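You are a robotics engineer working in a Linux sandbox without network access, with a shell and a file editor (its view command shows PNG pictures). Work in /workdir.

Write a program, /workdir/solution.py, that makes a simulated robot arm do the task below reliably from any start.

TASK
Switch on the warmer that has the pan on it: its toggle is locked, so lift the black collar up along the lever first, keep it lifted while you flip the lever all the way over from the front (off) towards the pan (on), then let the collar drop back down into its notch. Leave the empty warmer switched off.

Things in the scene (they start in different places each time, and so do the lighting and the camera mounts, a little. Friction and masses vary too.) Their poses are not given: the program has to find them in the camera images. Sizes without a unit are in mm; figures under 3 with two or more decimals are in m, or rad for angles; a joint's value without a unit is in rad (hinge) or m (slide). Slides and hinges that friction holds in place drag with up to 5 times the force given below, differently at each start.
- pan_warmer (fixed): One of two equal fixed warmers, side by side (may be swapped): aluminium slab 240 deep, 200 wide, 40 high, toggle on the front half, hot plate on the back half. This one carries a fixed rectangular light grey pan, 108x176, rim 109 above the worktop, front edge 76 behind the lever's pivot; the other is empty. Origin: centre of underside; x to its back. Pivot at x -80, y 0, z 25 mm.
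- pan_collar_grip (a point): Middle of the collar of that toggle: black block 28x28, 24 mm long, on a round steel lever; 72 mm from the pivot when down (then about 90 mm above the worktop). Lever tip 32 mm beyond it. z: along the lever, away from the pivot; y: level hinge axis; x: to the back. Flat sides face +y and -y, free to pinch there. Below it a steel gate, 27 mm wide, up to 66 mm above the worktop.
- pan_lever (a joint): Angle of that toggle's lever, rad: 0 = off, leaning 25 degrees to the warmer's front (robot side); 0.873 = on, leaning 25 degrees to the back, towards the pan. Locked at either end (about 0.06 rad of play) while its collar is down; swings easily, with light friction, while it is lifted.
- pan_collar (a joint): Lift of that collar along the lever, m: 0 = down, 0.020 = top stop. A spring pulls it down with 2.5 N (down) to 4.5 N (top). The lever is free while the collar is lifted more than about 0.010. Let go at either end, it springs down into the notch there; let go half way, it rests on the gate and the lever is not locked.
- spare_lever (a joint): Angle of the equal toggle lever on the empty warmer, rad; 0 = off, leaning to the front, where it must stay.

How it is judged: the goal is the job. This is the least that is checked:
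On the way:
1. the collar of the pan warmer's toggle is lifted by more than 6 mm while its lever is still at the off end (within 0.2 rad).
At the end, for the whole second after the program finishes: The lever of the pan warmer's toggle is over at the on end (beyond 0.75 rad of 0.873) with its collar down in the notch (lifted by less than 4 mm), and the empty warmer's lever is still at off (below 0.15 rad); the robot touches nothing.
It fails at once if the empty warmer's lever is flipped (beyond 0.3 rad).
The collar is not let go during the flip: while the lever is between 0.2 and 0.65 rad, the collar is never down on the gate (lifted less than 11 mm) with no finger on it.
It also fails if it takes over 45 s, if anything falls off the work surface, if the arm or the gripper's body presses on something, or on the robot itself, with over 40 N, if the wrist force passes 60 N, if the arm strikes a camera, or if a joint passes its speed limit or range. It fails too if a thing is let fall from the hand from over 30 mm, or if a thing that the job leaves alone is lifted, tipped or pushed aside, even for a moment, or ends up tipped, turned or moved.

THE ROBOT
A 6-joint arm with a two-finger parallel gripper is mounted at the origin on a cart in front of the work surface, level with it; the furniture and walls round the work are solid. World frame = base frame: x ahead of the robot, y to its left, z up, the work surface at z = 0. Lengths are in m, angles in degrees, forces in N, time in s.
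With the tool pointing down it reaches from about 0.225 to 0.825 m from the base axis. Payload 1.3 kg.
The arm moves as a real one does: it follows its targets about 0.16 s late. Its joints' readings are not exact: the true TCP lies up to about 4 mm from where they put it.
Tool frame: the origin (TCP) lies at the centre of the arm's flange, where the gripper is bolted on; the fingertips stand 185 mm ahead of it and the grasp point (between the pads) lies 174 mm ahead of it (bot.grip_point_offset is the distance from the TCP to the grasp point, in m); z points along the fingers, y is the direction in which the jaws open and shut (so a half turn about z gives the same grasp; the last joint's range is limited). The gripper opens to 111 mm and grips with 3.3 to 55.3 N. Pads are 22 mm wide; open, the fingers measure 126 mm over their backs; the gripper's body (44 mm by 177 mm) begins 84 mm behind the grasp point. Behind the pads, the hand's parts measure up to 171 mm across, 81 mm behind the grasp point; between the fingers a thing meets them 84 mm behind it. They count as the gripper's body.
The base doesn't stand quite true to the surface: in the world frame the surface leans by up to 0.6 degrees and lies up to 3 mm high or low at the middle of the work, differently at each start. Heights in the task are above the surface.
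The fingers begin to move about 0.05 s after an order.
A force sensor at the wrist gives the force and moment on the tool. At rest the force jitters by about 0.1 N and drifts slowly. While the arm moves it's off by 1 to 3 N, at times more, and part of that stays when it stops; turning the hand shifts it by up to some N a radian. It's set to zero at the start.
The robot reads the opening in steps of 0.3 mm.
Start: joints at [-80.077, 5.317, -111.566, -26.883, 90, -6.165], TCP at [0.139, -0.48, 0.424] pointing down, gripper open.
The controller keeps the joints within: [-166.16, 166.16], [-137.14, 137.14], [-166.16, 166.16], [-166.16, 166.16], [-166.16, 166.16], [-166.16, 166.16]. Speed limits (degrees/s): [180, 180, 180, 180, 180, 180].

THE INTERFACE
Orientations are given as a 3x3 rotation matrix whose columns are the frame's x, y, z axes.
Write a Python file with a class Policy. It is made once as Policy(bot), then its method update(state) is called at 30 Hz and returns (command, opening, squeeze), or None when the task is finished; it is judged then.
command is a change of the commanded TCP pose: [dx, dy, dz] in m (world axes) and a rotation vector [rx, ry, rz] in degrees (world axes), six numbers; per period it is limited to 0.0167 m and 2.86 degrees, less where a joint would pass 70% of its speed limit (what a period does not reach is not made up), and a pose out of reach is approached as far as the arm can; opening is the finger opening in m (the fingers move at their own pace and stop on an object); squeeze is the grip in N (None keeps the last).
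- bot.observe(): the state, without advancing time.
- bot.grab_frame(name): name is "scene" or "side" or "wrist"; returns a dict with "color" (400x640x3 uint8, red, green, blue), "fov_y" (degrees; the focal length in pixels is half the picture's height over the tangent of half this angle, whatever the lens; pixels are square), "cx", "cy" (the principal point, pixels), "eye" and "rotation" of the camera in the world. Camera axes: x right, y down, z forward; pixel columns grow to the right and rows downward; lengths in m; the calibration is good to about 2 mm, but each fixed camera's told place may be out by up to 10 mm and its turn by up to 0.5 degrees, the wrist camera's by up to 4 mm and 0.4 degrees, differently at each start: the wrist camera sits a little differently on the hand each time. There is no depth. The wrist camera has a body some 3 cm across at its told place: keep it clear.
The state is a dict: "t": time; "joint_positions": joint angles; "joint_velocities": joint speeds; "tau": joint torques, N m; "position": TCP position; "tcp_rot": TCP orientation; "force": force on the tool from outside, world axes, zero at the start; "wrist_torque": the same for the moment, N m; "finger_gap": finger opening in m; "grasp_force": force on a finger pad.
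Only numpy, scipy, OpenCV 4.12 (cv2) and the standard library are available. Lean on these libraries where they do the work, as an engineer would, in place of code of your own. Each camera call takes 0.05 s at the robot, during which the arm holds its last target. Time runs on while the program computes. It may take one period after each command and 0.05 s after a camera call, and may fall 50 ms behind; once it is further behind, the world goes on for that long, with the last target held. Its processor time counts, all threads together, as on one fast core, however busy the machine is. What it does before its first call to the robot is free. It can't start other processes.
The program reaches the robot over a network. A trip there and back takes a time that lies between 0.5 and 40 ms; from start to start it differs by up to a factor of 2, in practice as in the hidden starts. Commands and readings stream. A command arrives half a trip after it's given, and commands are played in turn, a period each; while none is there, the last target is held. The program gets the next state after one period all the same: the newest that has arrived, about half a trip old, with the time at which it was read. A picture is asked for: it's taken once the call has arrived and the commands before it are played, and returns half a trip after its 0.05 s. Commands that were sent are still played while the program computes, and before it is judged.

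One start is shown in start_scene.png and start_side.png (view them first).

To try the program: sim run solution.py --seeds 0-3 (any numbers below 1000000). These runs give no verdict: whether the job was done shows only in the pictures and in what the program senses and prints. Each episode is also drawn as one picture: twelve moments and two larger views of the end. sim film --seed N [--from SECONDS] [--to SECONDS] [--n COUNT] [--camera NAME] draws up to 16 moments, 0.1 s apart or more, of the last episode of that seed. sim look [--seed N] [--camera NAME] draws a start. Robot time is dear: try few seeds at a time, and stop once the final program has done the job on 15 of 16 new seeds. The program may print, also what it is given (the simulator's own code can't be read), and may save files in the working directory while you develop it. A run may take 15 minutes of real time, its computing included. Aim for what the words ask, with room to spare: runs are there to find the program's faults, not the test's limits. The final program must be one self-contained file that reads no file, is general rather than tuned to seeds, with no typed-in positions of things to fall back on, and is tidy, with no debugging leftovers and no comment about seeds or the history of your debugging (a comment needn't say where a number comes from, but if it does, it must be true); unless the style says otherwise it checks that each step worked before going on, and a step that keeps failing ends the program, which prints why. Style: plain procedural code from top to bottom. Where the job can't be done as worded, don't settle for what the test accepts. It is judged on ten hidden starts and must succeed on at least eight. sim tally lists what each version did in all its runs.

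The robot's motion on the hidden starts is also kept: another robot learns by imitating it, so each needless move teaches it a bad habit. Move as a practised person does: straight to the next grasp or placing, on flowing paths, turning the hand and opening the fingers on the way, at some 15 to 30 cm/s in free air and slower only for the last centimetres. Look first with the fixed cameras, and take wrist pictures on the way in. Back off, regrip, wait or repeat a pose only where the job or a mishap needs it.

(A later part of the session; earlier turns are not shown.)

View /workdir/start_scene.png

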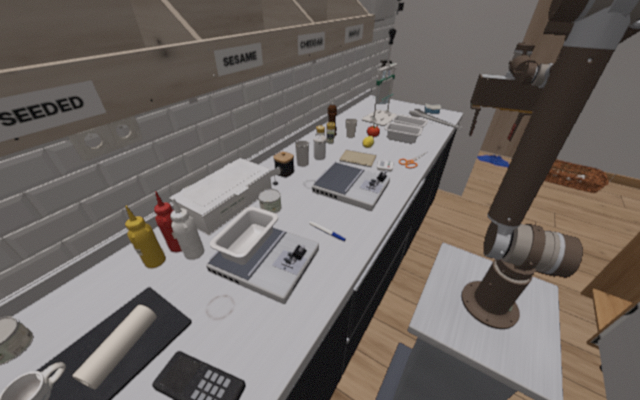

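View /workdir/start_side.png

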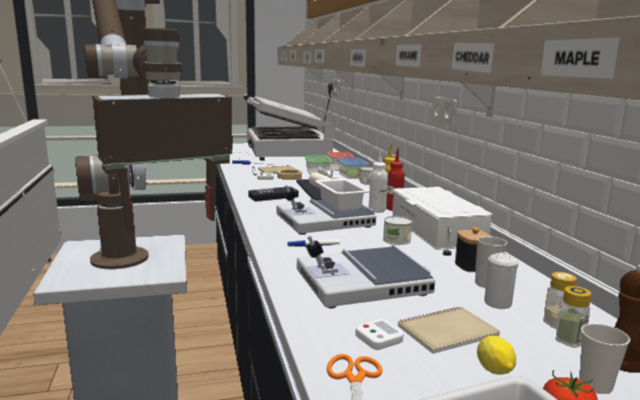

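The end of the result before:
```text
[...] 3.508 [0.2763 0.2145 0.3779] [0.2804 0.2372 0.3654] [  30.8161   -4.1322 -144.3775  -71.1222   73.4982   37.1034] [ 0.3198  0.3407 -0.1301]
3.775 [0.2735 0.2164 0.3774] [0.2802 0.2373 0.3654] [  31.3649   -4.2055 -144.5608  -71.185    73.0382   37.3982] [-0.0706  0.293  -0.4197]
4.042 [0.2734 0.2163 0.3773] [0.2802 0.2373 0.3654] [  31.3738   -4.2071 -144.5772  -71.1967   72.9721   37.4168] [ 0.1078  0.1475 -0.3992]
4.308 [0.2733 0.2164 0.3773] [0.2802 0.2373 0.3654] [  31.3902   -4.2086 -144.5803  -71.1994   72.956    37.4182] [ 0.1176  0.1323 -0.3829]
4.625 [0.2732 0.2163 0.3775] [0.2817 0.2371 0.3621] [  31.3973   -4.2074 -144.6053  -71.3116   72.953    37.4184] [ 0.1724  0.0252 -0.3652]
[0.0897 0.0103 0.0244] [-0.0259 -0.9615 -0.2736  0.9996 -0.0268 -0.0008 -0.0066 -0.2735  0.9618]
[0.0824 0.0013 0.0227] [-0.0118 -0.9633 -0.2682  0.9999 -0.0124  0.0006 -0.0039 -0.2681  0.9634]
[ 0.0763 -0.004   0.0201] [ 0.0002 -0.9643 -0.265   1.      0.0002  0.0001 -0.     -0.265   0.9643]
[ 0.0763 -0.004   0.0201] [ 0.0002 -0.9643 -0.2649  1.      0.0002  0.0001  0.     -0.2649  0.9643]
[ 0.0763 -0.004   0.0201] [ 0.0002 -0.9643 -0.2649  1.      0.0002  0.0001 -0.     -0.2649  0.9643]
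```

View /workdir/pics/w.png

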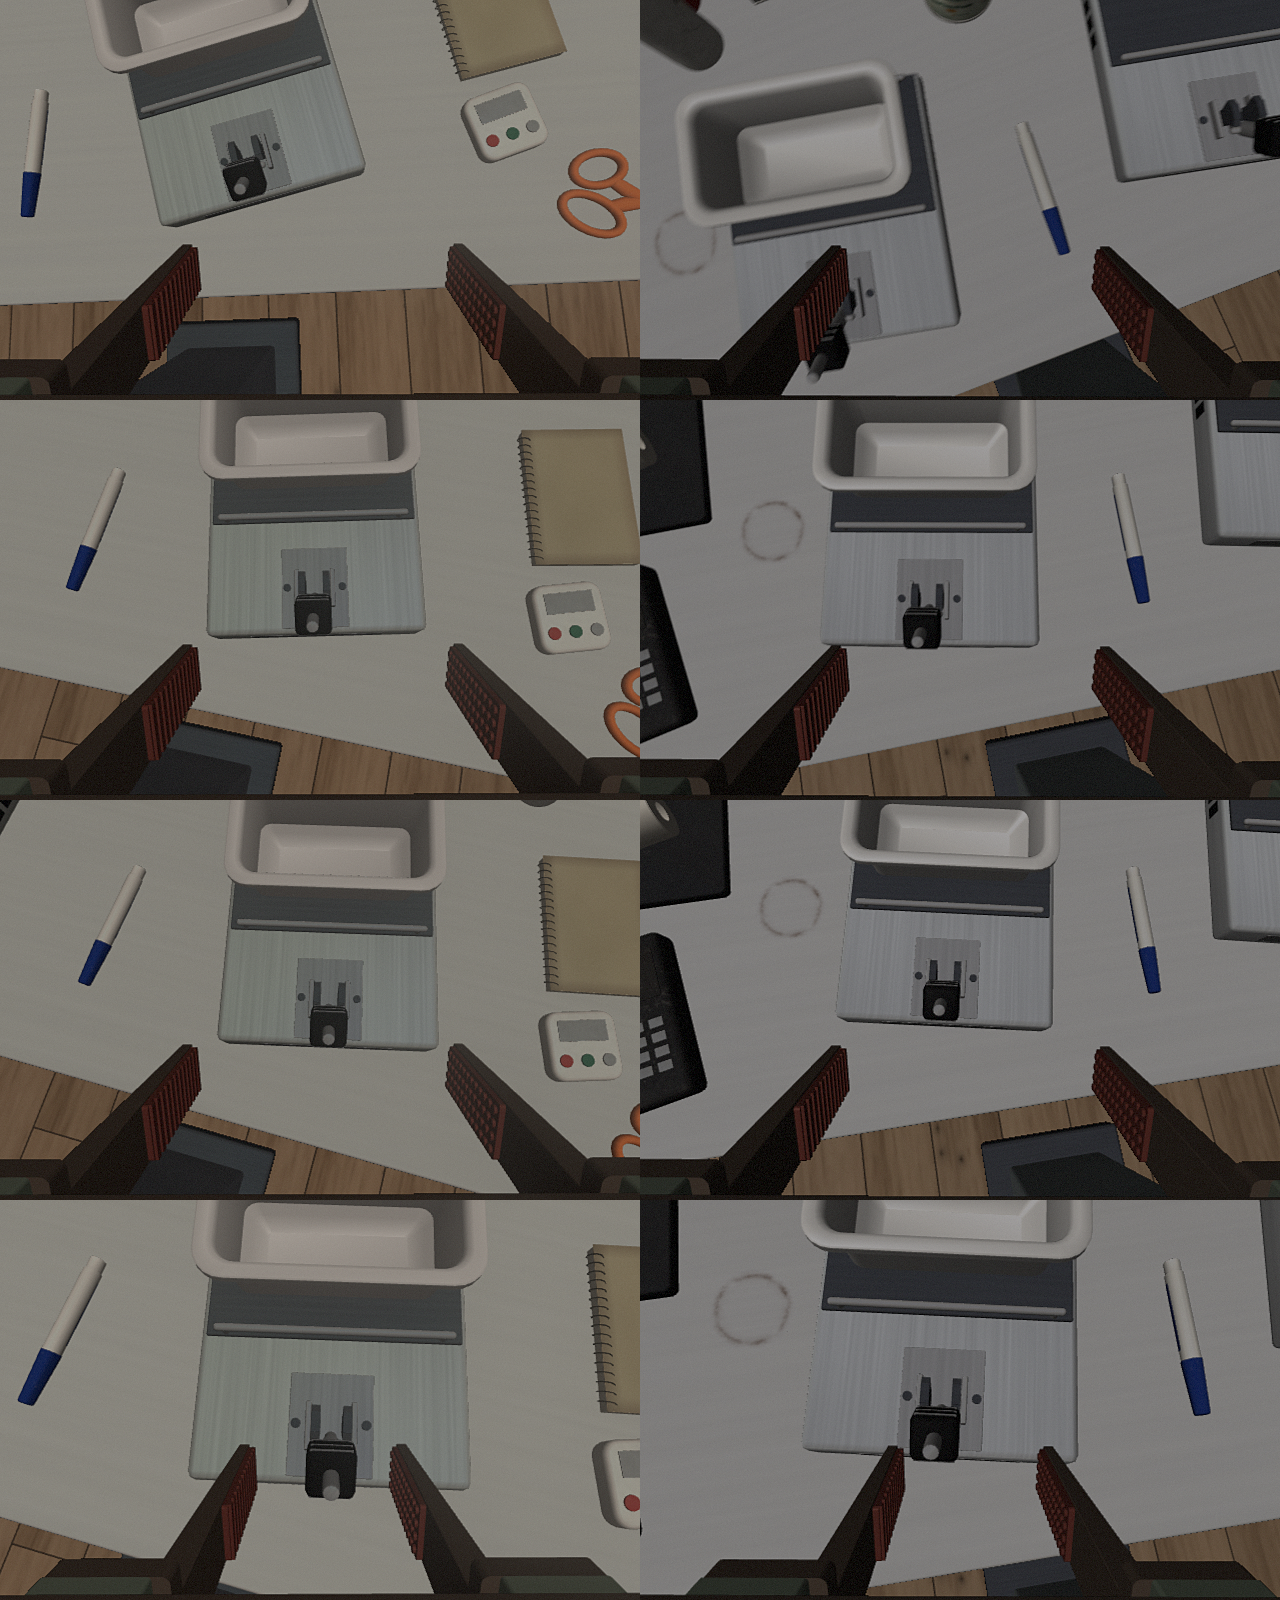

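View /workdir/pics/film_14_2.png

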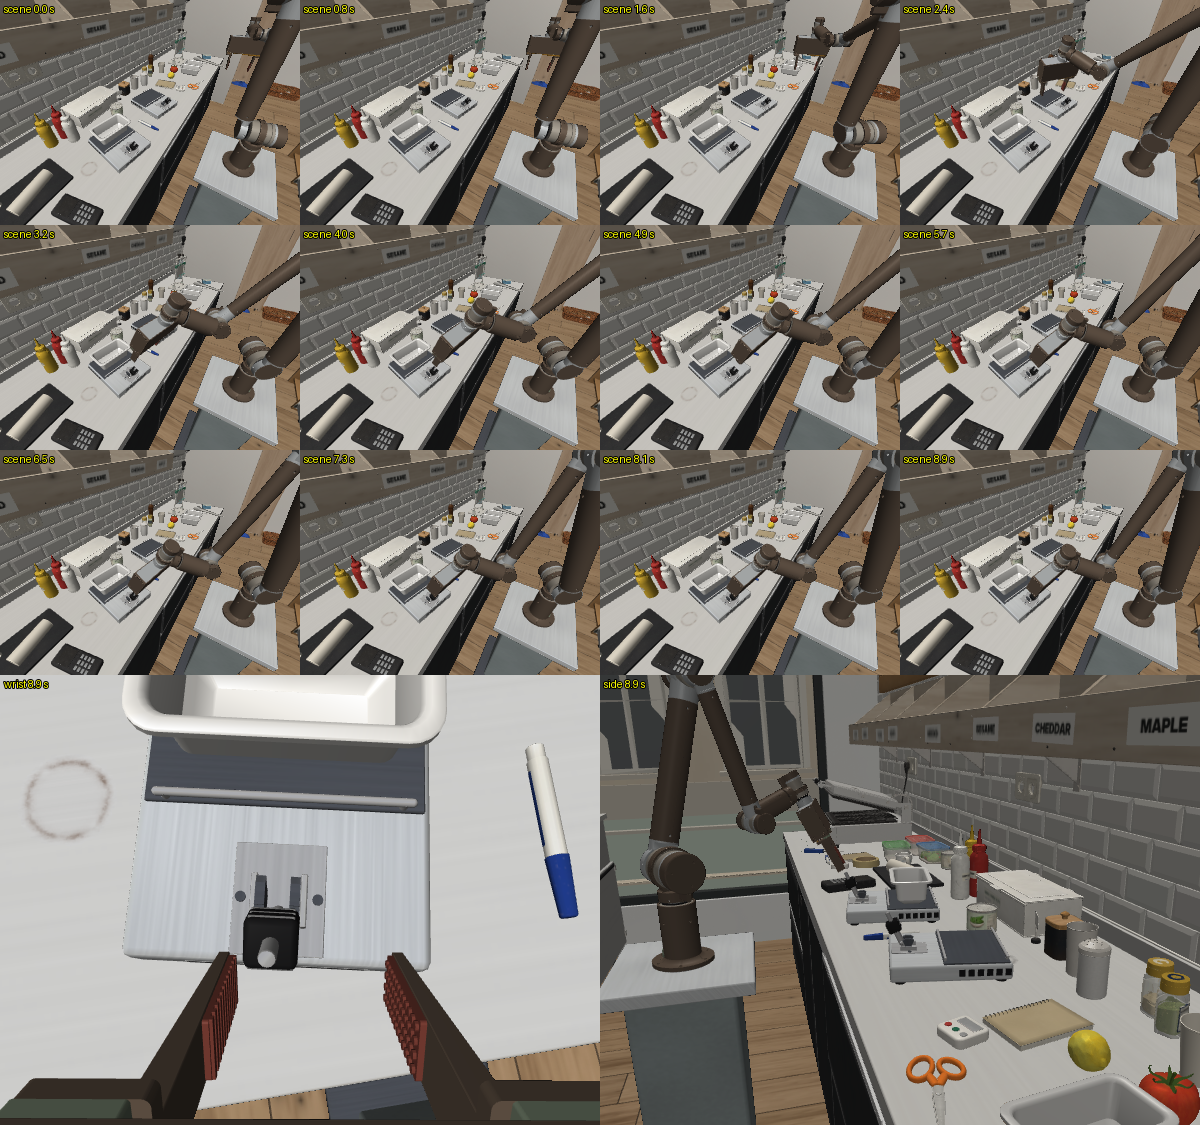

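```bash
cd /workdir; python3 - <<'E'
import pickle,numpy as np,cv2
ims=[]
for k in (0,1):
    L=pickle.load(open(f'd/p2_{k:03d}.pkl','rb'))
    f,s=L['w'][4]
    im=np.clip(f['color'].astype(float)*1.6,0,255).astype('u1')
    ims.append(cv2.resize(im[100:380,170:490],None,fx=4,fy=4,interpolation=cv2.INTER_CUBIC) if k==0 else cv2.resize(im[100:380,150:470],None,fx=4,fy=4,interpolation=cv2.INTER_CUBIC))
    print(s['finger_gap'])
cv2.imwrite('pics/w.png',np.vstack(ims)[...,::-1])
E
```

View /workdir/pics/w.png

```text
0.060087999999999996
0.060087999999999996
```

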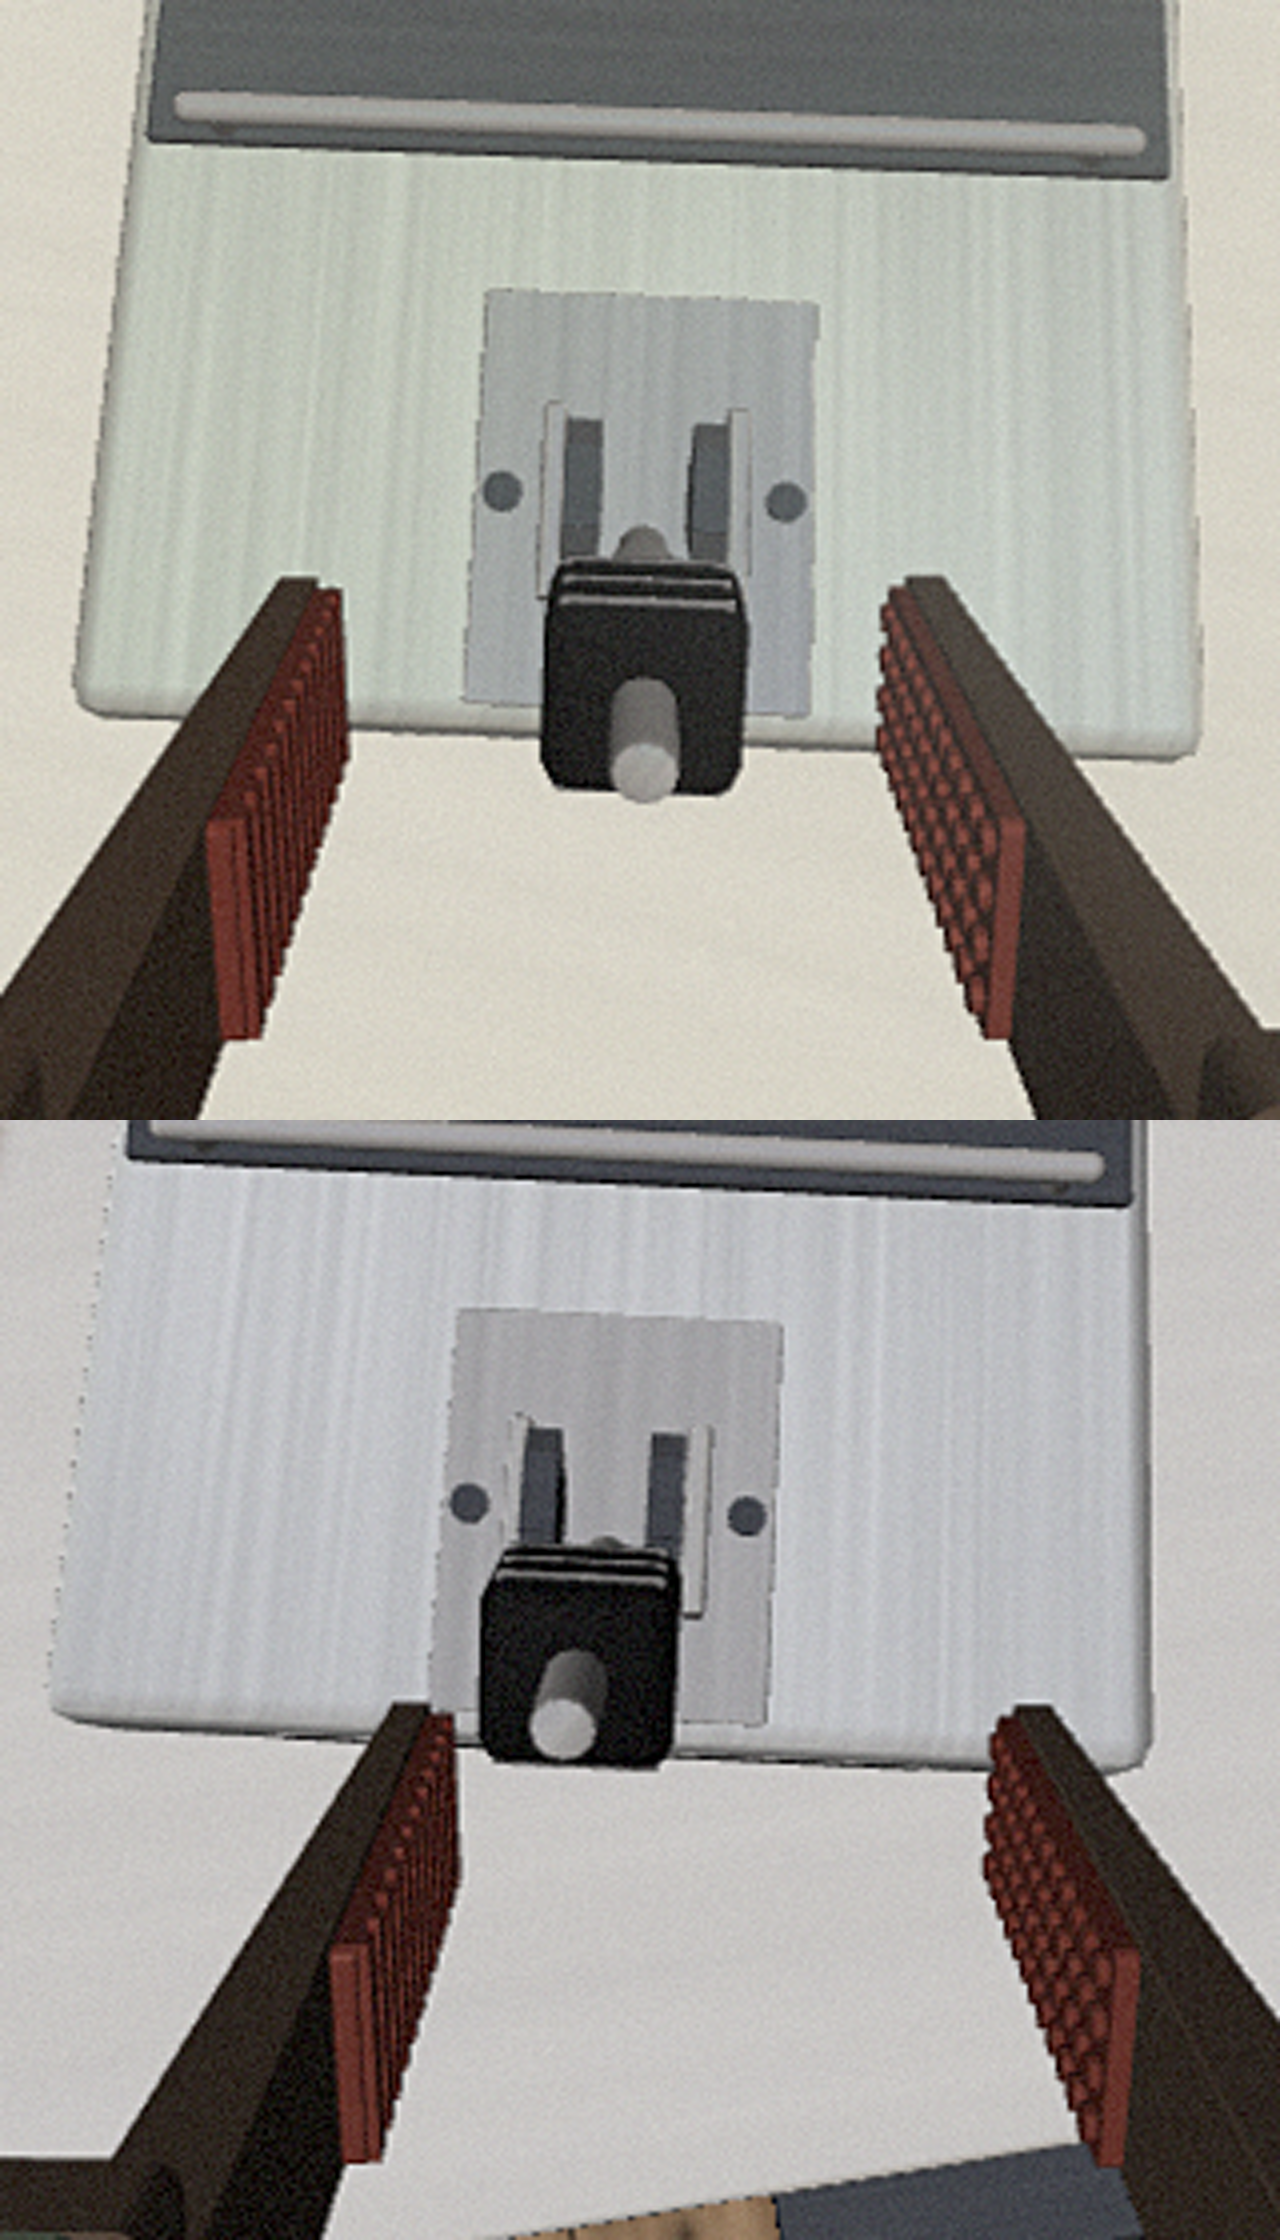

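```bash
cd /workdir; cat > meas.py <<'E'
import pickle,numpy as np,cv2,glob
np.set_printoptions(precision=4,suppress=True,linewidth=200)
def ray(f,uv):
    F=200/np.tan(np.radians(f['fov_y']/2)); return f['rotation']@np.array([(uv[0]-f['cx'])/F,(uv[1]-f['cy'])/F,1])
P={0:dict(pl=(148,140),pr=(1168,180),t1=(487,289),t2=(819,303),t3=(466,700),t4=(808,716),s1=(502,491),s2=(786,502),c1=(74,714),c2=(1200,762)),
1:dict(pl=(128,1159),pr=(1131,1207),t1=(458,1307),t2=(783,1324),t3=(428,1710),t4=(768,1725),s1=(469,1503),s2=(746,1517),c1=(48,1720),c2=(1152,1772))}
Fg={0:dict(lo=(279,577),li=(317,578),ri=(906,577),ro=(942,576),lpb=(207,824),rpb=(1025,822),lpb2=(222,1039),rpb2=(1008,1039),lpi=(262,1039),rpi=(985,1039)),1:dict(lo=(393,1703),li=(429,1703),ri=(1015,1706),ro=(1051,1706),lpb=(331,1947),rpb=(1139,1952),lpb2=(343,2162),rpb2=(1121,2167))}
for k in (0,1):
    f,s=pickle.load(open(f'd/p2_{k:03d}.pkl','rb'))['w'][4]
    px=lambda X,Y:((X+.5)/4-.5+(170,150)[k],(Y-1120*k+.5)/4-.5+100)
    W={}
    for n,p in P[k].items():
        d=ray(f,px(*p)); W[n]=(f['eye']+d*(.04-f['eye'][2])/d[2])[:2]
    o=(W['s1']+W['s2'])/2; y=W['pl']-W['pr']; y/=np.linalg.norm(y); x=np.array([y[1],-y[0]])
    print(o,np.degrees(np.arctan2(x[1],x[0])))
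    for n in W: print(n,1000*np.array([(W[n]-o)@x,(W[n]-o)@y]))
    for n,p in Fg[k].items():
        d=s['tcp_rot'].T@ray(f,px(*p)); e=s['tcp_rot'].T@(f['eye']-s['position'])
        X=.011 if n[-1] not in '2' and 'pi' not in n else -.011
        print(n,1000*(e+d*(X-e[0])/d[0]), 1000*(e+d*(.185-e[2])/d[2]))
ims=[]
for p in sorted(glob.glob('d/start_*.pkl')):
    f,_=pickle.load(open(p,'rb')); c=f['wrist']['color']
    ims.append(cv2.resize(np.hstack([c[230:380,120:215],c[230:380,435:530]]),None,fx=2.5,fy=2.5))
cv2.imwrite('pics/w.png',np.vstack([np.hstack(ims[i:i+4]) for i in(0,4,8)])[...,::-1])
E
python3 meas.py
```

View /workdir/pics/w.png

```text
[ 0.4441 -0.2367] 12.922439238746474
pl [63.2594 95.0685]
pr [ 63.2594 -95.2403]
t1 [37.1078 30.132 ]
t2 [ 36.9677 -30.7336]
t3 [-36.9485  29.6659]
t4 [-37.22   -29.8862]
s1 [-0.058  25.3751]
s2 [  0.058  -25.3751]
c1 [-42.1502  97.6271]
c2 [-42.2152 -97.6966]
lo [ 11.     -39.5945 182.4397] [  9.9707 -40.1558 185.    ]
li [ 11.     -35.3597 182.149 ] [  9.8518 -35.9113 185.    ]
ri [ 11.      29.4526 182.4749] [  9.9851  29.9728 185.    ]
ro [ 11.      33.479  182.7708] [ 10.1056  33.9925 185.    ]
lpb [ 11.     -35.0442 130.7615] [-20.9864 -50.2559 185.    ]
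rpb [ 11.      29.293  131.0823] [-20.7053  45.4664 185.    ]
lpb2 [-11.     -35.9552 133.7304] [-50.3703 -50.3696 185.    ]
rpb2 [-11.      30.1166 133.7468] [-50.3521  45.5017 185.    ]
lpi [-11.     -32.5933 133.7313] [-50.3694 -45.4908 185.    ]
rpi [-11.      28.1829 133.7463] [-50.3526  42.6963 185.    ]
[0.4423 0.2067] -12.058834738843094
pl [63.3846 95.0687]
pr [ 63.3846 -95.4109]
t1 [37.1693 30.1268]
t2 [ 36.9316 -30.546 ]
t3 [-37.7185  29.5972]
t4 [-37.3275 -30.6903]
s1 [ 0.0249 25.2151]
s2 [ -0.0249 -25.2151]
c1 [-42.8554  96.5835]
c2 [-42.1413 -98.5196]
lo [ 11.     -35.5554 180.6952] [  9.2506 -36.4009 185.    ]
li [ 11.     -31.6301 180.6972] [  9.2515 -32.3701 185.    ]
ri [ 11.      32.1033 179.8706] [  8.9048  33.2626 185.    ]
ro [ 11.      36.0113 179.8726] [  8.9056  37.2955 185.    ]
lpb [ 11.     -31.503  130.3142] [-21.3802 -45.1427 185.    ]
rpb [ 11.      31.5441 129.5992] [-22.0178  49.5299 185.    ]
lpb2 [-11.     -32.4411 133.3477] [-50.7977 -45.4069 185.    ]
rpb2 [-11.      32.6059 132.7323] [-51.4919  49.5954 185.    ]
```

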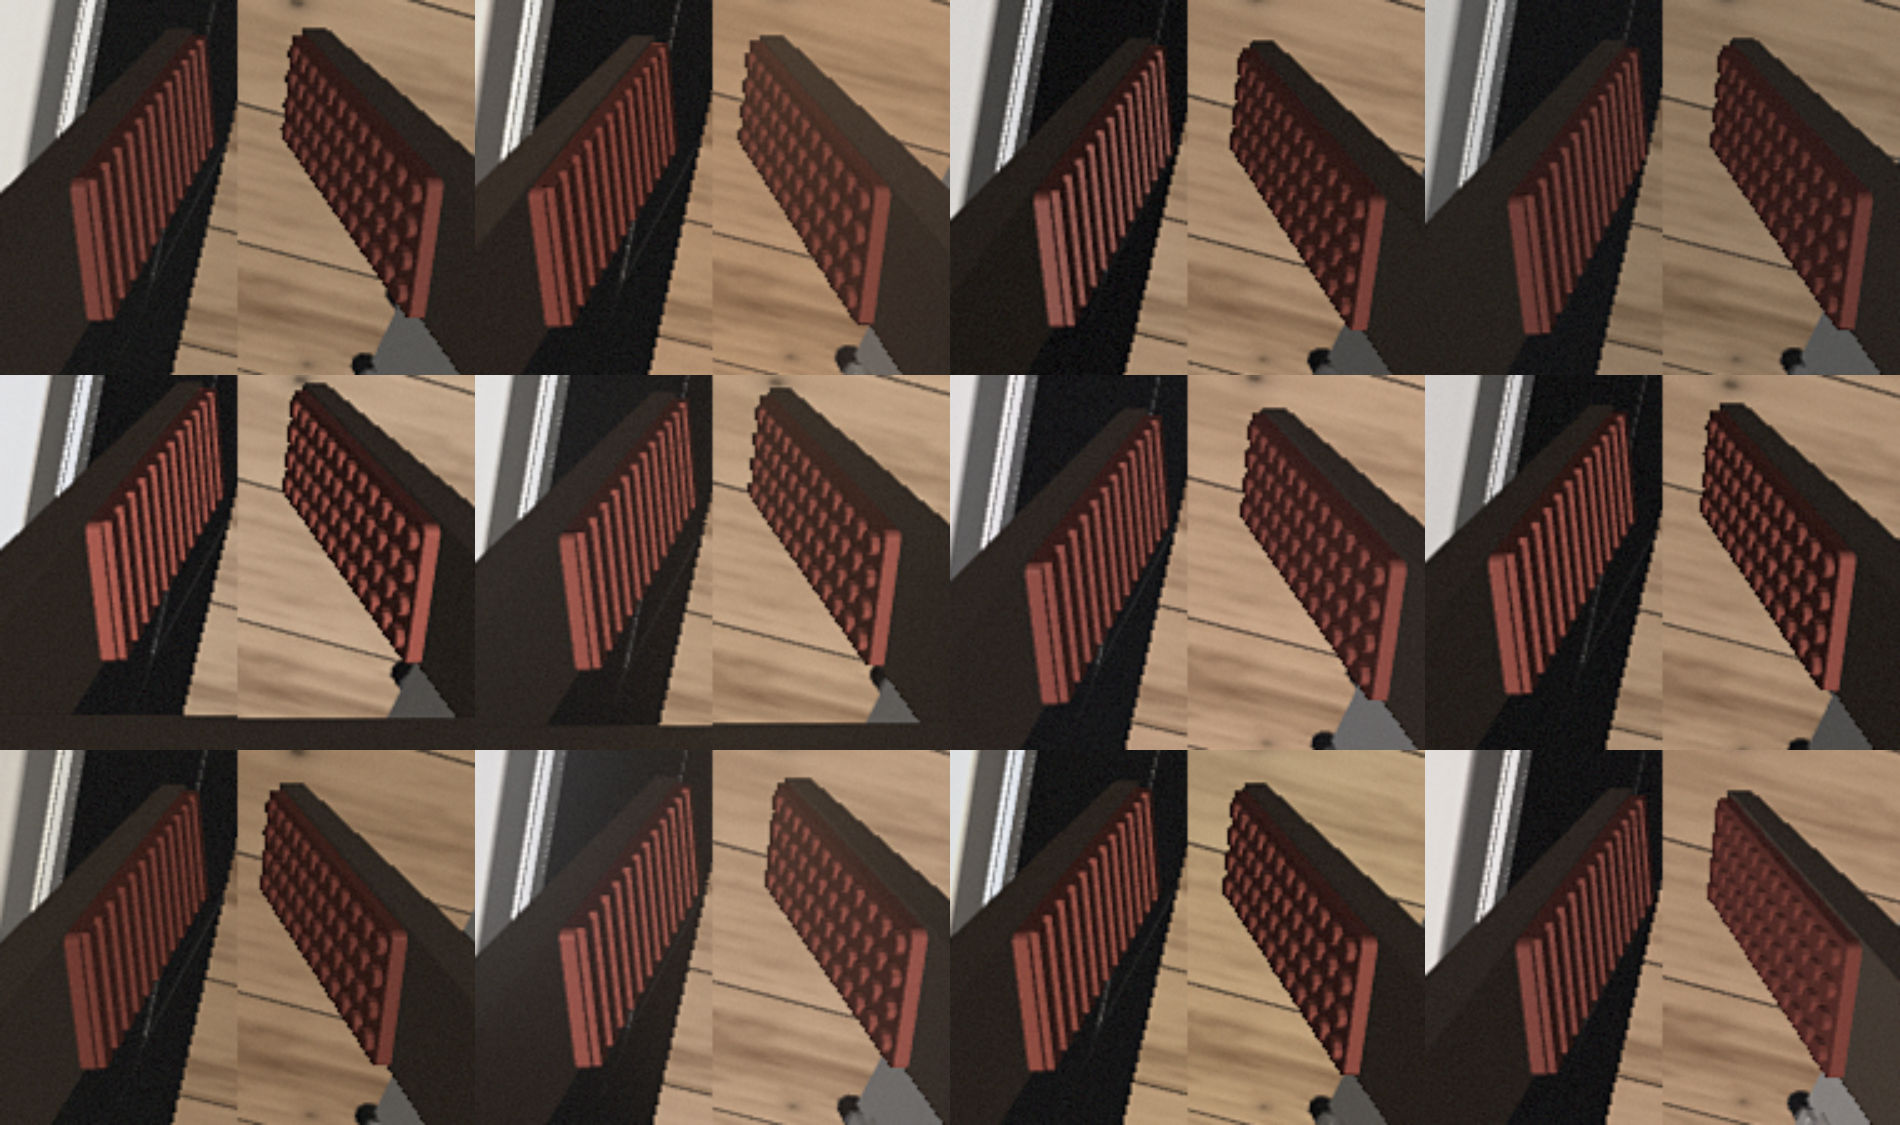

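```bash
cd /workdir; cat > vis.py <<'E'
import cv2
import numpy as np
from scipy.optimize import least_squares
from scipy.spatial.transform import Rotation

cv2.setNumThreads(1)

# The warmer, in its own frame (x to its back, origin under its middle).
SLAB_TOP = 0.040
PIVOT = np.array([-0.080, 0.0, 0.025])
LEAN = np.radians(25)           # the lever leans this far to the front (off) or back (on)
COLLAR_RADIUS = 0.072           # pivot to the middle of the collar when it is down
COLLAR_WIDTH = 0.028
COLLAR_LENGTH = 0.024
PLATE_FRONT, PLATE_BACK, PLATE_SIDE = -0.017, 0.115, 0.095
MOUNT_HALF = (0.037, 0.030)     # the toggle's mounting plate, centred over the pivot


# ---------------------------------------------------------------- geometry

def focal_length(frame):
    return frame["color"].shape[0] / 2 / np.tan(np.radians(frame["fov_y"] / 2))


def project(frame, points):
    seen = (points - frame["eye"]) @ frame["rotation"]
    return focal_length(frame) * seen[..., :2] / seen[..., 2:] + (frame["cx"], frame["cy"])


def grey(frame, blur):
    image = cv2.cvtColor(frame["color"], cv2.COLOR_RGB2GRAY).astype(np.float32)
    return cv2.GaussianBlur(image, (0, 0), blur)


def sample(image, pixels):
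    return cv2.remap(image, pixels.astype(np.float32), None, cv2.INTER_LINEAR,
                     borderMode=cv2.BORDER_REPLICATE)


def turn(axis, angle):
    return Rotation.from_euler(axis, angle).as_matrix()


def to_world(warmer, points):
    """A warmer's pose is (x, y, z, yaw)."""
    return points @ turn("z", warmer[3]).T + warmer[:3]


def grid(xs, ys, z):
    return np.array([(x, y, z) for x in xs for y in ys])


# ---------------------------------------------------------------- finding the warmers

def shade_model():
    """Spots on a warmer that a pan does not hide, and how light each one is."""
    across = np.linspace(-0.085, 0.085, 9)
    outer = (-0.088, -0.07, 0.07, 0.088)
    light = np.vstack([grid((-0.025, -0.036), across, SLAB_TOP),
                       grid(np.linspace(-0.11, -0.05, 4), outer, SLAB_TOP),
                       grid((-0.1, -0.06), (-0.045, 0.045), SLAB_TOP)])
    plate = np.vstack([grid((0.0, 0.008), across, SLAB_TOP),
                       grid(np.linspace(0.02, 0.105, 5), (-0.088, 0.088), SLAB_TOP)])
    gate = grid((-0.086, -0.074), (-0.01, 0.01), 0.058)
    spread = (-0.008, 0.0, 0.008)
    collar = PIVOT + grid(spread, spread, COLLAR_RADIUS) @ turn("y", -LEAN).T
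    parts = ((light, 1.0), (plate, 0.4), (gate, 0.35), (collar, 0.1))
    shades = np.concatenate([np.full(len(spots), shade) for spots, shade in parts])
    shades -= shades.mean()
    return np.vstack([spots for spots, _ in parts]), (shades / np.linalg.norm(shades)).astype(np.float32)


SPOTS, SHADES = shade_model()


def match_warmer(frames, xs, ys, yaws, blur):
    """Correlate the shade model with the pictures; returns the poses tried and their scores."""
    places = grid(xs, ys, 0.0)
    scores = np.zeros((len(yaws), len(places)))
    for frame in frames:
        image = grey(frame, blur)
        focal = focal_length(frame)
        lens = np.array([[focal, 0, frame["cx"]], [0, focal, frame["cy"]], [0, 0, 1]]) @ frame["rotation"].T
        origins = (lens @ (places - frame["eye"]).T).astype(np.float32)
        for row, yaw in zip(scores, yaws):
            u, v, depth = origins[:, :, None] + (lens @ turn("z", yaw) @ SPOTS.T).astype(np.float32)[:, None]
            values = cv2.remap(image, u / depth, v / depth, cv2.INTER_LINEAR, borderMode=cv2.BORDER_REPLICATE)
            values -= values.mean(axis=1, keepdims=True)
            row += values @ SHADES / (np.linalg.norm(values, axis=1) + 10) / len(frames)
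    poses = np.column_stack([np.tile(places, (len(yaws), 1)), np.repeat(yaws, len(places))])
    return poses, scores.ravel()


def match_near(frames, warmer, reach, step, blur):
    shifts = np.arange(-reach, reach + step / 2, step)
    poses, scores = match_warmer(frames, warmer[0] + shifts, warmer[1] + shifts,
                                 warmer[3] + np.radians(np.arange(-6, 7, 2)), blur)
    return poses[scores.argmax()], scores.max()


def plate_cover(frame, warmer):
    """Share of the hot plate that looks lighter than the bare plate does."""
    values = lambda spots: sample(grey(frame, 0.5), project(frame, to_world(warmer, spots))[None])[0]
    across = np.linspace(-0.075, 0.075, 11)
    light = np.median(values(grid((-0.032,), across, SLAB_TOP)))
    bare = np.median(values(grid((0.002,), across, SLAB_TOP)))
    middle = values(grid(np.linspace(0.025, 0.1, 8), across, SLAB_TOP))
    return np.mean(middle > bare + 0.2 * (light - bare))


def find_warmers(frames):
    poses, scores = match_warmer(frames, np.arange(0.32, 0.82, 0.012), np.arange(-0.6, 0.6, 0.012),
                                 np.radians(np.arange(-28, 29, 8)), 1.2)
    found = []
    for _ in range(5):
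        best = poses[scores.argmax()]
        scores[np.linalg.norm(poses[:, :2] - best[:2], axis=1) < 0.15] = -1
        found.append(match_near(frames, best, 0.012, 0.003, 0.6))
    return sorted(found, key=lambda item: -item[1])
E
cat > t1.py <<'E'
from vis import *
import pickle,glob,time
for p in sorted(glob.glob('d/start_*.pkl')):
    f,_=pickle.load(open(p,'rb'))
    for cams in (['scene'],['scene','side']):
        t=time.time();o=find_warmers([f[c] for c in cams])
        print('%.2f'%(time.time()-t),' | '.join('%.3f %.3f %3.0f s%.2f c%.2f %.2f'%(w[0],w[1],np.degrees(w[3]),s,plate_cover(f['scene'],w),plate_cover(f['side'],w)) for w,s in o[:3]))
E
python3 t1.py
```

```text
0.04 0.509 0.189 -10 s0.96 c0.00 0.00 | 0.560 0.528   6 s0.95 c0.61 1.00 | 0.509 -0.222   0 s0.80 c0.47 0.50
0.06 0.512 0.186 -10 s0.81 c0.00 0.00 | 0.509 -0.234   0 s0.79 c0.51 0.48 | 0.758 -0.462  20 s0.63 c0.62 0.45
0.03 0.542 0.258  -2 s0.96 c0.00 0.01 | 0.563 0.525   6 s0.95 c0.61 0.99 | 0.524 -0.213   8 s0.77 c0.80 0.43
0.06 0.542 0.255  -2 s0.85 c0.00 0.01 | 0.527 -0.231   8 s0.73 c0.92 0.41 | 0.731 0.054 -16 s0.59 c0.34 0.15
0.03 0.554 0.528   6 s0.95 c0.58 0.80 | 0.515 0.204 -12 s0.91 c0.80 0.47 | 0.536 -0.171 -12 s0.89 c0.00 0.00
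0.06 0.515 0.201 -14 s0.87 c0.81 0.50 | 0.539 -0.171 -12 s0.80 c0.01 0.00 | 0.791 -0.336  34 s0.65 c0.67 0.69
0.03 0.545 0.180 -16 s0.93 c0.62 0.41 | 0.551 -0.177   6 s0.88 c0.00 0.00 | 0.560 0.522   8 s0.82 c0.66 0.88
0.06 0.539 0.189 -14 s0.91 c0.44 0.55 | 0.551 -0.177   6 s0.87 c0.00 0.00 | 0.743 -0.468  18 s0.58 c0.70 0.51
0.03 0.566 0.237 -14 s0.96 c0.00 0.28 | 0.566 0.522   6 s0.95 c0.58 0.64 | 0.512 -0.234 -10 s0.81 c0.39 0.51
0.06 0.557 0.240 -14 s0.87 c0.00 0.18 | 0.506 -0.225  -6 s0.80 c0.31 0.55 | 0.758 -0.456  22 s0.62 c0.58 0.44
0.03 0.560 0.525   6 s0.95 c0.61 0.90 | 0.563 0.210 -16 s0.93 c0.55 0.47 | 0.548 -0.237  -8 s0.88 c0.00 0.00
0.06 0.563 0.213 -14 s0.92 c0.48 0.50 | 0.545 -0.234  -8 s0.89 c0.00 0.00 | 0.755 -0.468  24 s0.57 c0.56 0.42
0.03 0.572 0.528   6 s0.94 c0.58 0.77 | 0.551 0.195  -4 s0.93 c0.68 0.44 | 0.581 -0.204  -4 s0.85 c0.00 0.09
0.06 0.551 0.195  -8 s0.88 c0.68 0.48 | 0.584 -0.180   0 s0.83 c0.09 0.00 | 0.815 -0.348  34 s0.62 c0.66 0.67
0.03 0.539 0.252   6 s0.95 c0.00 0.09 | 0.554 0.522   8 s0.87 c0.56 0.70 | 0.512 -0.180 -10 s0.85 c0.40 0.44
0.06 0.515 -0.171 -10 s0.86 c0.39 0.52 | 0.539 0.252   6 s0.85 c0.00 0.09 | 0.740 0.036  -2 s0.61 c0.53 0.28
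0.03 0.566 0.528   6 s0.95 c0.65 0.80 | 0.572 0.183 -12 s0.93 c0.59 0.55 | 0.536 -0.243   8 s0.87 c0.00 0.00
0.06 0.569 0.186 -14 s0.84 c0.45 0.55 | 0.536 -0.225  14 s0.83 c0.09 0.00 | 0.752 -0.468  18 s0.56 c0.64 0.55
0.04 0.557 0.198  12 s0.93 c0.00 0.08 | 0.800 -0.348  34 s0.81 c0.59 0.58 | 0.545 -0.168   6 s0.80 c0.72 0.39
0.06 0.551 0.213  16 s0.85 c0.08 0.00 | 0.545 -0.174   6 s0.84 c0.69 0.01 | 0.749 -0.456  20 s0.59 c0.70 0.47
0.04 0.566 0.516   6 s0.95 c0.56 1.00 | 0.530 0.252   4 s0.94 c0.67 0.00 | 0.569 -0.240  -4 s0.86 c0.00 0.00
0.06 0.530 0.246   6 s0.88 c0.67 0.00 | 0.566 -0.234  -4 s0.87 c0.00 0.00 | 0.626 -0.120 -32 s0.61 c0.52 0.32
0.03 0.551 0.525   6 s0.95 c0.66 0.94 | 0.506 -0.174  -8 s0.90 c0.00 0.00 | 0.506 0.213 -14 s0.87 c0.91 0.60
0.06 0.509 -0.171 -10 s0.86 c0.00 0.00 | 0.506 0.216 -12 s0.85 c0.91 0.52 | 0.788 -0.345  32 s0.65 c0.78 0.55
```

```bash
cd /workdir; python3 - <<'E'
s=open('vis.py').read()
s=s.replace('''    gate = grid(''','''    worktop = grid(np.linspace(-0.06, 0.1, 5), (-0.125, 0.125), 0.0)
    gate = grid(''').replace("((light, 1.0), ","((light, 1.0), (worktop, 0.9), ")
s=s.replace("np.arange(-6, 7, 2)","np.arange(-10, 11, 2)")
open('vis2.py','w').write(s)
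E
cat > t1.py <<'E'
import sys,importlib,pickle,glob,time
globals().update(vars(importlib.import_module(sys.argv[1])))
for p in sorted(glob.glob('d/start_*.pkl')):
    f,_=pickle.load(open(p,'rb'))
    t=time.time();o=find_warmers([f[c] for c in ['scene','side']])
    r=[]
    for w,s in o:
        a,sa=match_near([f['scene']],w,.024,.003,.6);b,sb=match_near([f['side']],w,.024,.003,.6)
        r.append((sa+sb,'%.3f %.3f %3.0f/%3.0f j%.2f s%.2f %.2f c%.2f %.2f'%(a[0],a[1],np.degrees(a[3]),np.degrees(b[3]),s,sa,sb,plate_cover(f['scene'],a),plate_cover(f['side'],b))))
    print(' | '.join(x[1] for x in sorted(r)[::-1][:3]))
E
python3 t1.py vis; echo; python3 t1.py vis2
```

```text
0.509 0.189 -10/-10 j0.81 s0.96 0.92 c0.00 0.00 | 0.509 -0.222   0/  2 j0.79 s0.80 0.87 c0.47 0.01 | 0.767 -0.480  14/ 26 j0.63 s0.72 0.63 c0.70 0.41
0.542 0.258  -2/ -2 j0.85 s0.96 0.89 c0.00 0.00 | 0.524 -0.213   8/ 12 j0.73 s0.77 0.84 c0.80 0.62 | 0.731 0.048 -10/-14 j0.59 s0.69 0.64 c0.32 0.26
0.536 -0.171 -12/-14 j0.80 s0.89 0.95 c0.00 0.00 | 0.515 0.204 -12/-12 j0.87 s0.91 0.91 c0.80 0.58 | 0.794 -0.336  36/ 30 j0.65 s0.75 0.64 c0.57 0.59
0.545 0.180 -16/-14 j0.91 s0.93 0.92 c0.62 0.62 | 0.551 -0.177   6/  4 j0.87 s0.88 0.90 c0.00 0.00 | 0.746 -0.483  12/ 24 j0.58 s0.69 0.61 c0.81 0.44
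0.566 0.237 -14/-10 j0.87 s0.96 0.91 c0.00 0.00 | 0.512 -0.234 -10/-10 j0.80 s0.81 0.93 c0.39 0.52 | 0.767 -0.477  16/ 28 j0.62 s0.73 0.64 c0.70 0.49
0.563 0.210 -16/-14 j0.92 s0.93 0.91 c0.55 0.53 | 0.548 -0.237  -8/-12 j0.89 s0.88 0.93 c0.00 0.00 | 0.767 -0.492  18/ 30 j0.57 s0.69 0.61 c0.77 0.45
0.551 0.195  -4/-10 j0.88 s0.93 0.86 c0.68 0.48 | 0.581 -0.204  -4/ -6 j0.83 s0.85 0.92 c0.00 0.00 | 0.821 -0.357  40/ 34 j0.62 s0.75 0.61 c0.64 0.58
0.512 -0.180 -10/-12 j0.86 s0.85 0.94 c0.40 0.56 | 0.539 0.252   6/  6 j0.85 s0.95 0.83 c0.00 0.00 | 0.785 -0.342  32/ 36 j0.61 s0.76 0.66 c0.61 0.43
0.572 0.183 -12/ -8 j0.84 s0.93 0.84 c0.59 0.58 | 0.536 -0.243   8/  8 j0.83 s0.87 0.88 c0.00 0.00 | 0.755 -0.480  12/ 24 j0.56 s0.67 0.58 c0.66 0.50
0.557 0.198  12/ 12 j0.85 s0.93 0.88 c0.00 0.00 | 0.545 -0.168   6/  6 j0.84 s0.80 0.90 c0.72 0.00 | 0.752 -0.468  14/ 26 j0.59 s0.70 0.61 c0.75 0.53
0.530 0.252   4/  6 j0.88 s0.94 0.85 c0.67 0.00 | 0.569 -0.240  -4/ -6 j0.87 s0.86 0.92 c0.00 0.00 | 0.815 -0.375  40/ 40 j0.56 s0.75 0.58 c0.66 0.56
0.506 -0.174  -8/-12 j0.86 s0.90 0.95 c0.00 0.00 | 0.506 0.213 -14/-10 j0.85 s0.87 0.88 c0.91 0.62 | 0.806 -0.363  38/ 28 j0.65 s0.77 0.65 c0.67 0.44

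0.509 0.189 -10/-12 j0.79 s0.96 0.86 c0.00 0.00 | 0.509 -0.219   2/  4 j0.75 s0.76 0.84 c0.47 0.00 | 0.767 -0.480  12/ 32 j0.58 s0.68 0.61 c0.70 0.43
0.542 0.258  -2/ -2 j0.84 s0.96 0.86 c0.00 0.00 | 0.524 -0.213   6/ 16 j0.72 s0.77 0.83 c0.80 0.26 | 0.797 -0.339  44/ 42 j0.59 s0.70 0.58 c0.59 0.47
0.515 0.204 -12/-12 j0.85 s0.91 0.88 c0.80 0.61 | 0.536 -0.171 -12/-14 j0.76 s0.84 0.91 c0.00 0.00 | 0.794 -0.477 -36/-34 j0.62 s0.55 0.77 c0.09 0.22
0.545 0.180 -16/-12 j0.89 s0.94 0.88 c0.62 0.67 | 0.551 -0.177   6/  4 j0.84 s0.83 0.88 c0.00 0.00 | 0.746 -0.483  10/ 30 j0.55 s0.65 0.61 c0.77 0.44
0.566 0.237 -14/-10 j0.85 s0.95 0.88 c0.00 0.00 | 0.512 -0.234 -10/-10 j0.79 s0.80 0.91 c0.39 0.52 | 0.770 -0.480  14/ 30 j0.58 s0.68 0.62 c0.69 0.51
0.563 0.210 -16/-14 j0.90 s0.93 0.89 c0.55 0.53 | 0.548 -0.234 -10/-12 j0.85 s0.84 0.89 c0.00 0.00 | 0.767 -0.492  14/ 30 j0.53 s0.64 0.59 c0.76 0.45
0.551 0.195  -4/ -4 j0.85 s0.93 0.84 c0.68 0.44 | 0.581 -0.201  -6/ -8 j0.79 s0.81 0.87 c0.00 0.00 | 0.782 -0.486  14/ 28 j0.53 s0.65 0.57 c0.76 0.42
0.539 0.252   6/  6 j0.84 s0.94 0.82 c0.00 0.00 | 0.512 -0.180 -10/-12 j0.83 s0.83 0.91 c0.40 0.56 | 0.743 -0.471  10/ 28 j0.54 s0.67 0.59 c0.69 0.45
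0.572 0.183 -12/ -4 j0.81 s0.93 0.84 c0.59 0.56 | 0.536 -0.243   8/ 14 j0.80 s0.84 0.84 c0.00 0.00 | 0.758 -0.480   8/ 24 j0.51 s0.61 0.55 c0.67 0.50
0.557 0.198  10/ 14 j0.82 s0.90 0.83 c0.00 0.00 | 0.545 -0.165   6/  6 j0.82 s0.79 0.87 c0.73 0.00 | 0.752 -0.465  12/ 32 j0.56 s0.66 0.62 c0.75 0.44
0.530 0.249   4/  6 j0.87 s0.93 0.83 c0.67 0.00 | 0.569 -0.237  -6/ -4 j0.84 s0.83 0.87 c0.00 0.00 | 0.776 -0.540 -10/-28 j0.53 s0.46 0.75 c0.64 0.26
0.506 -0.174 -10/-12 j0.82 s0.86 0.90 c0.00 0.00 | 0.506 0.213 -14/ -8 j0.83 s0.88 0.83 c0.91 0.64 | 0.800 -0.360  44/ 36 j0.61 s0.73 0.64 c0.75 0.51
```

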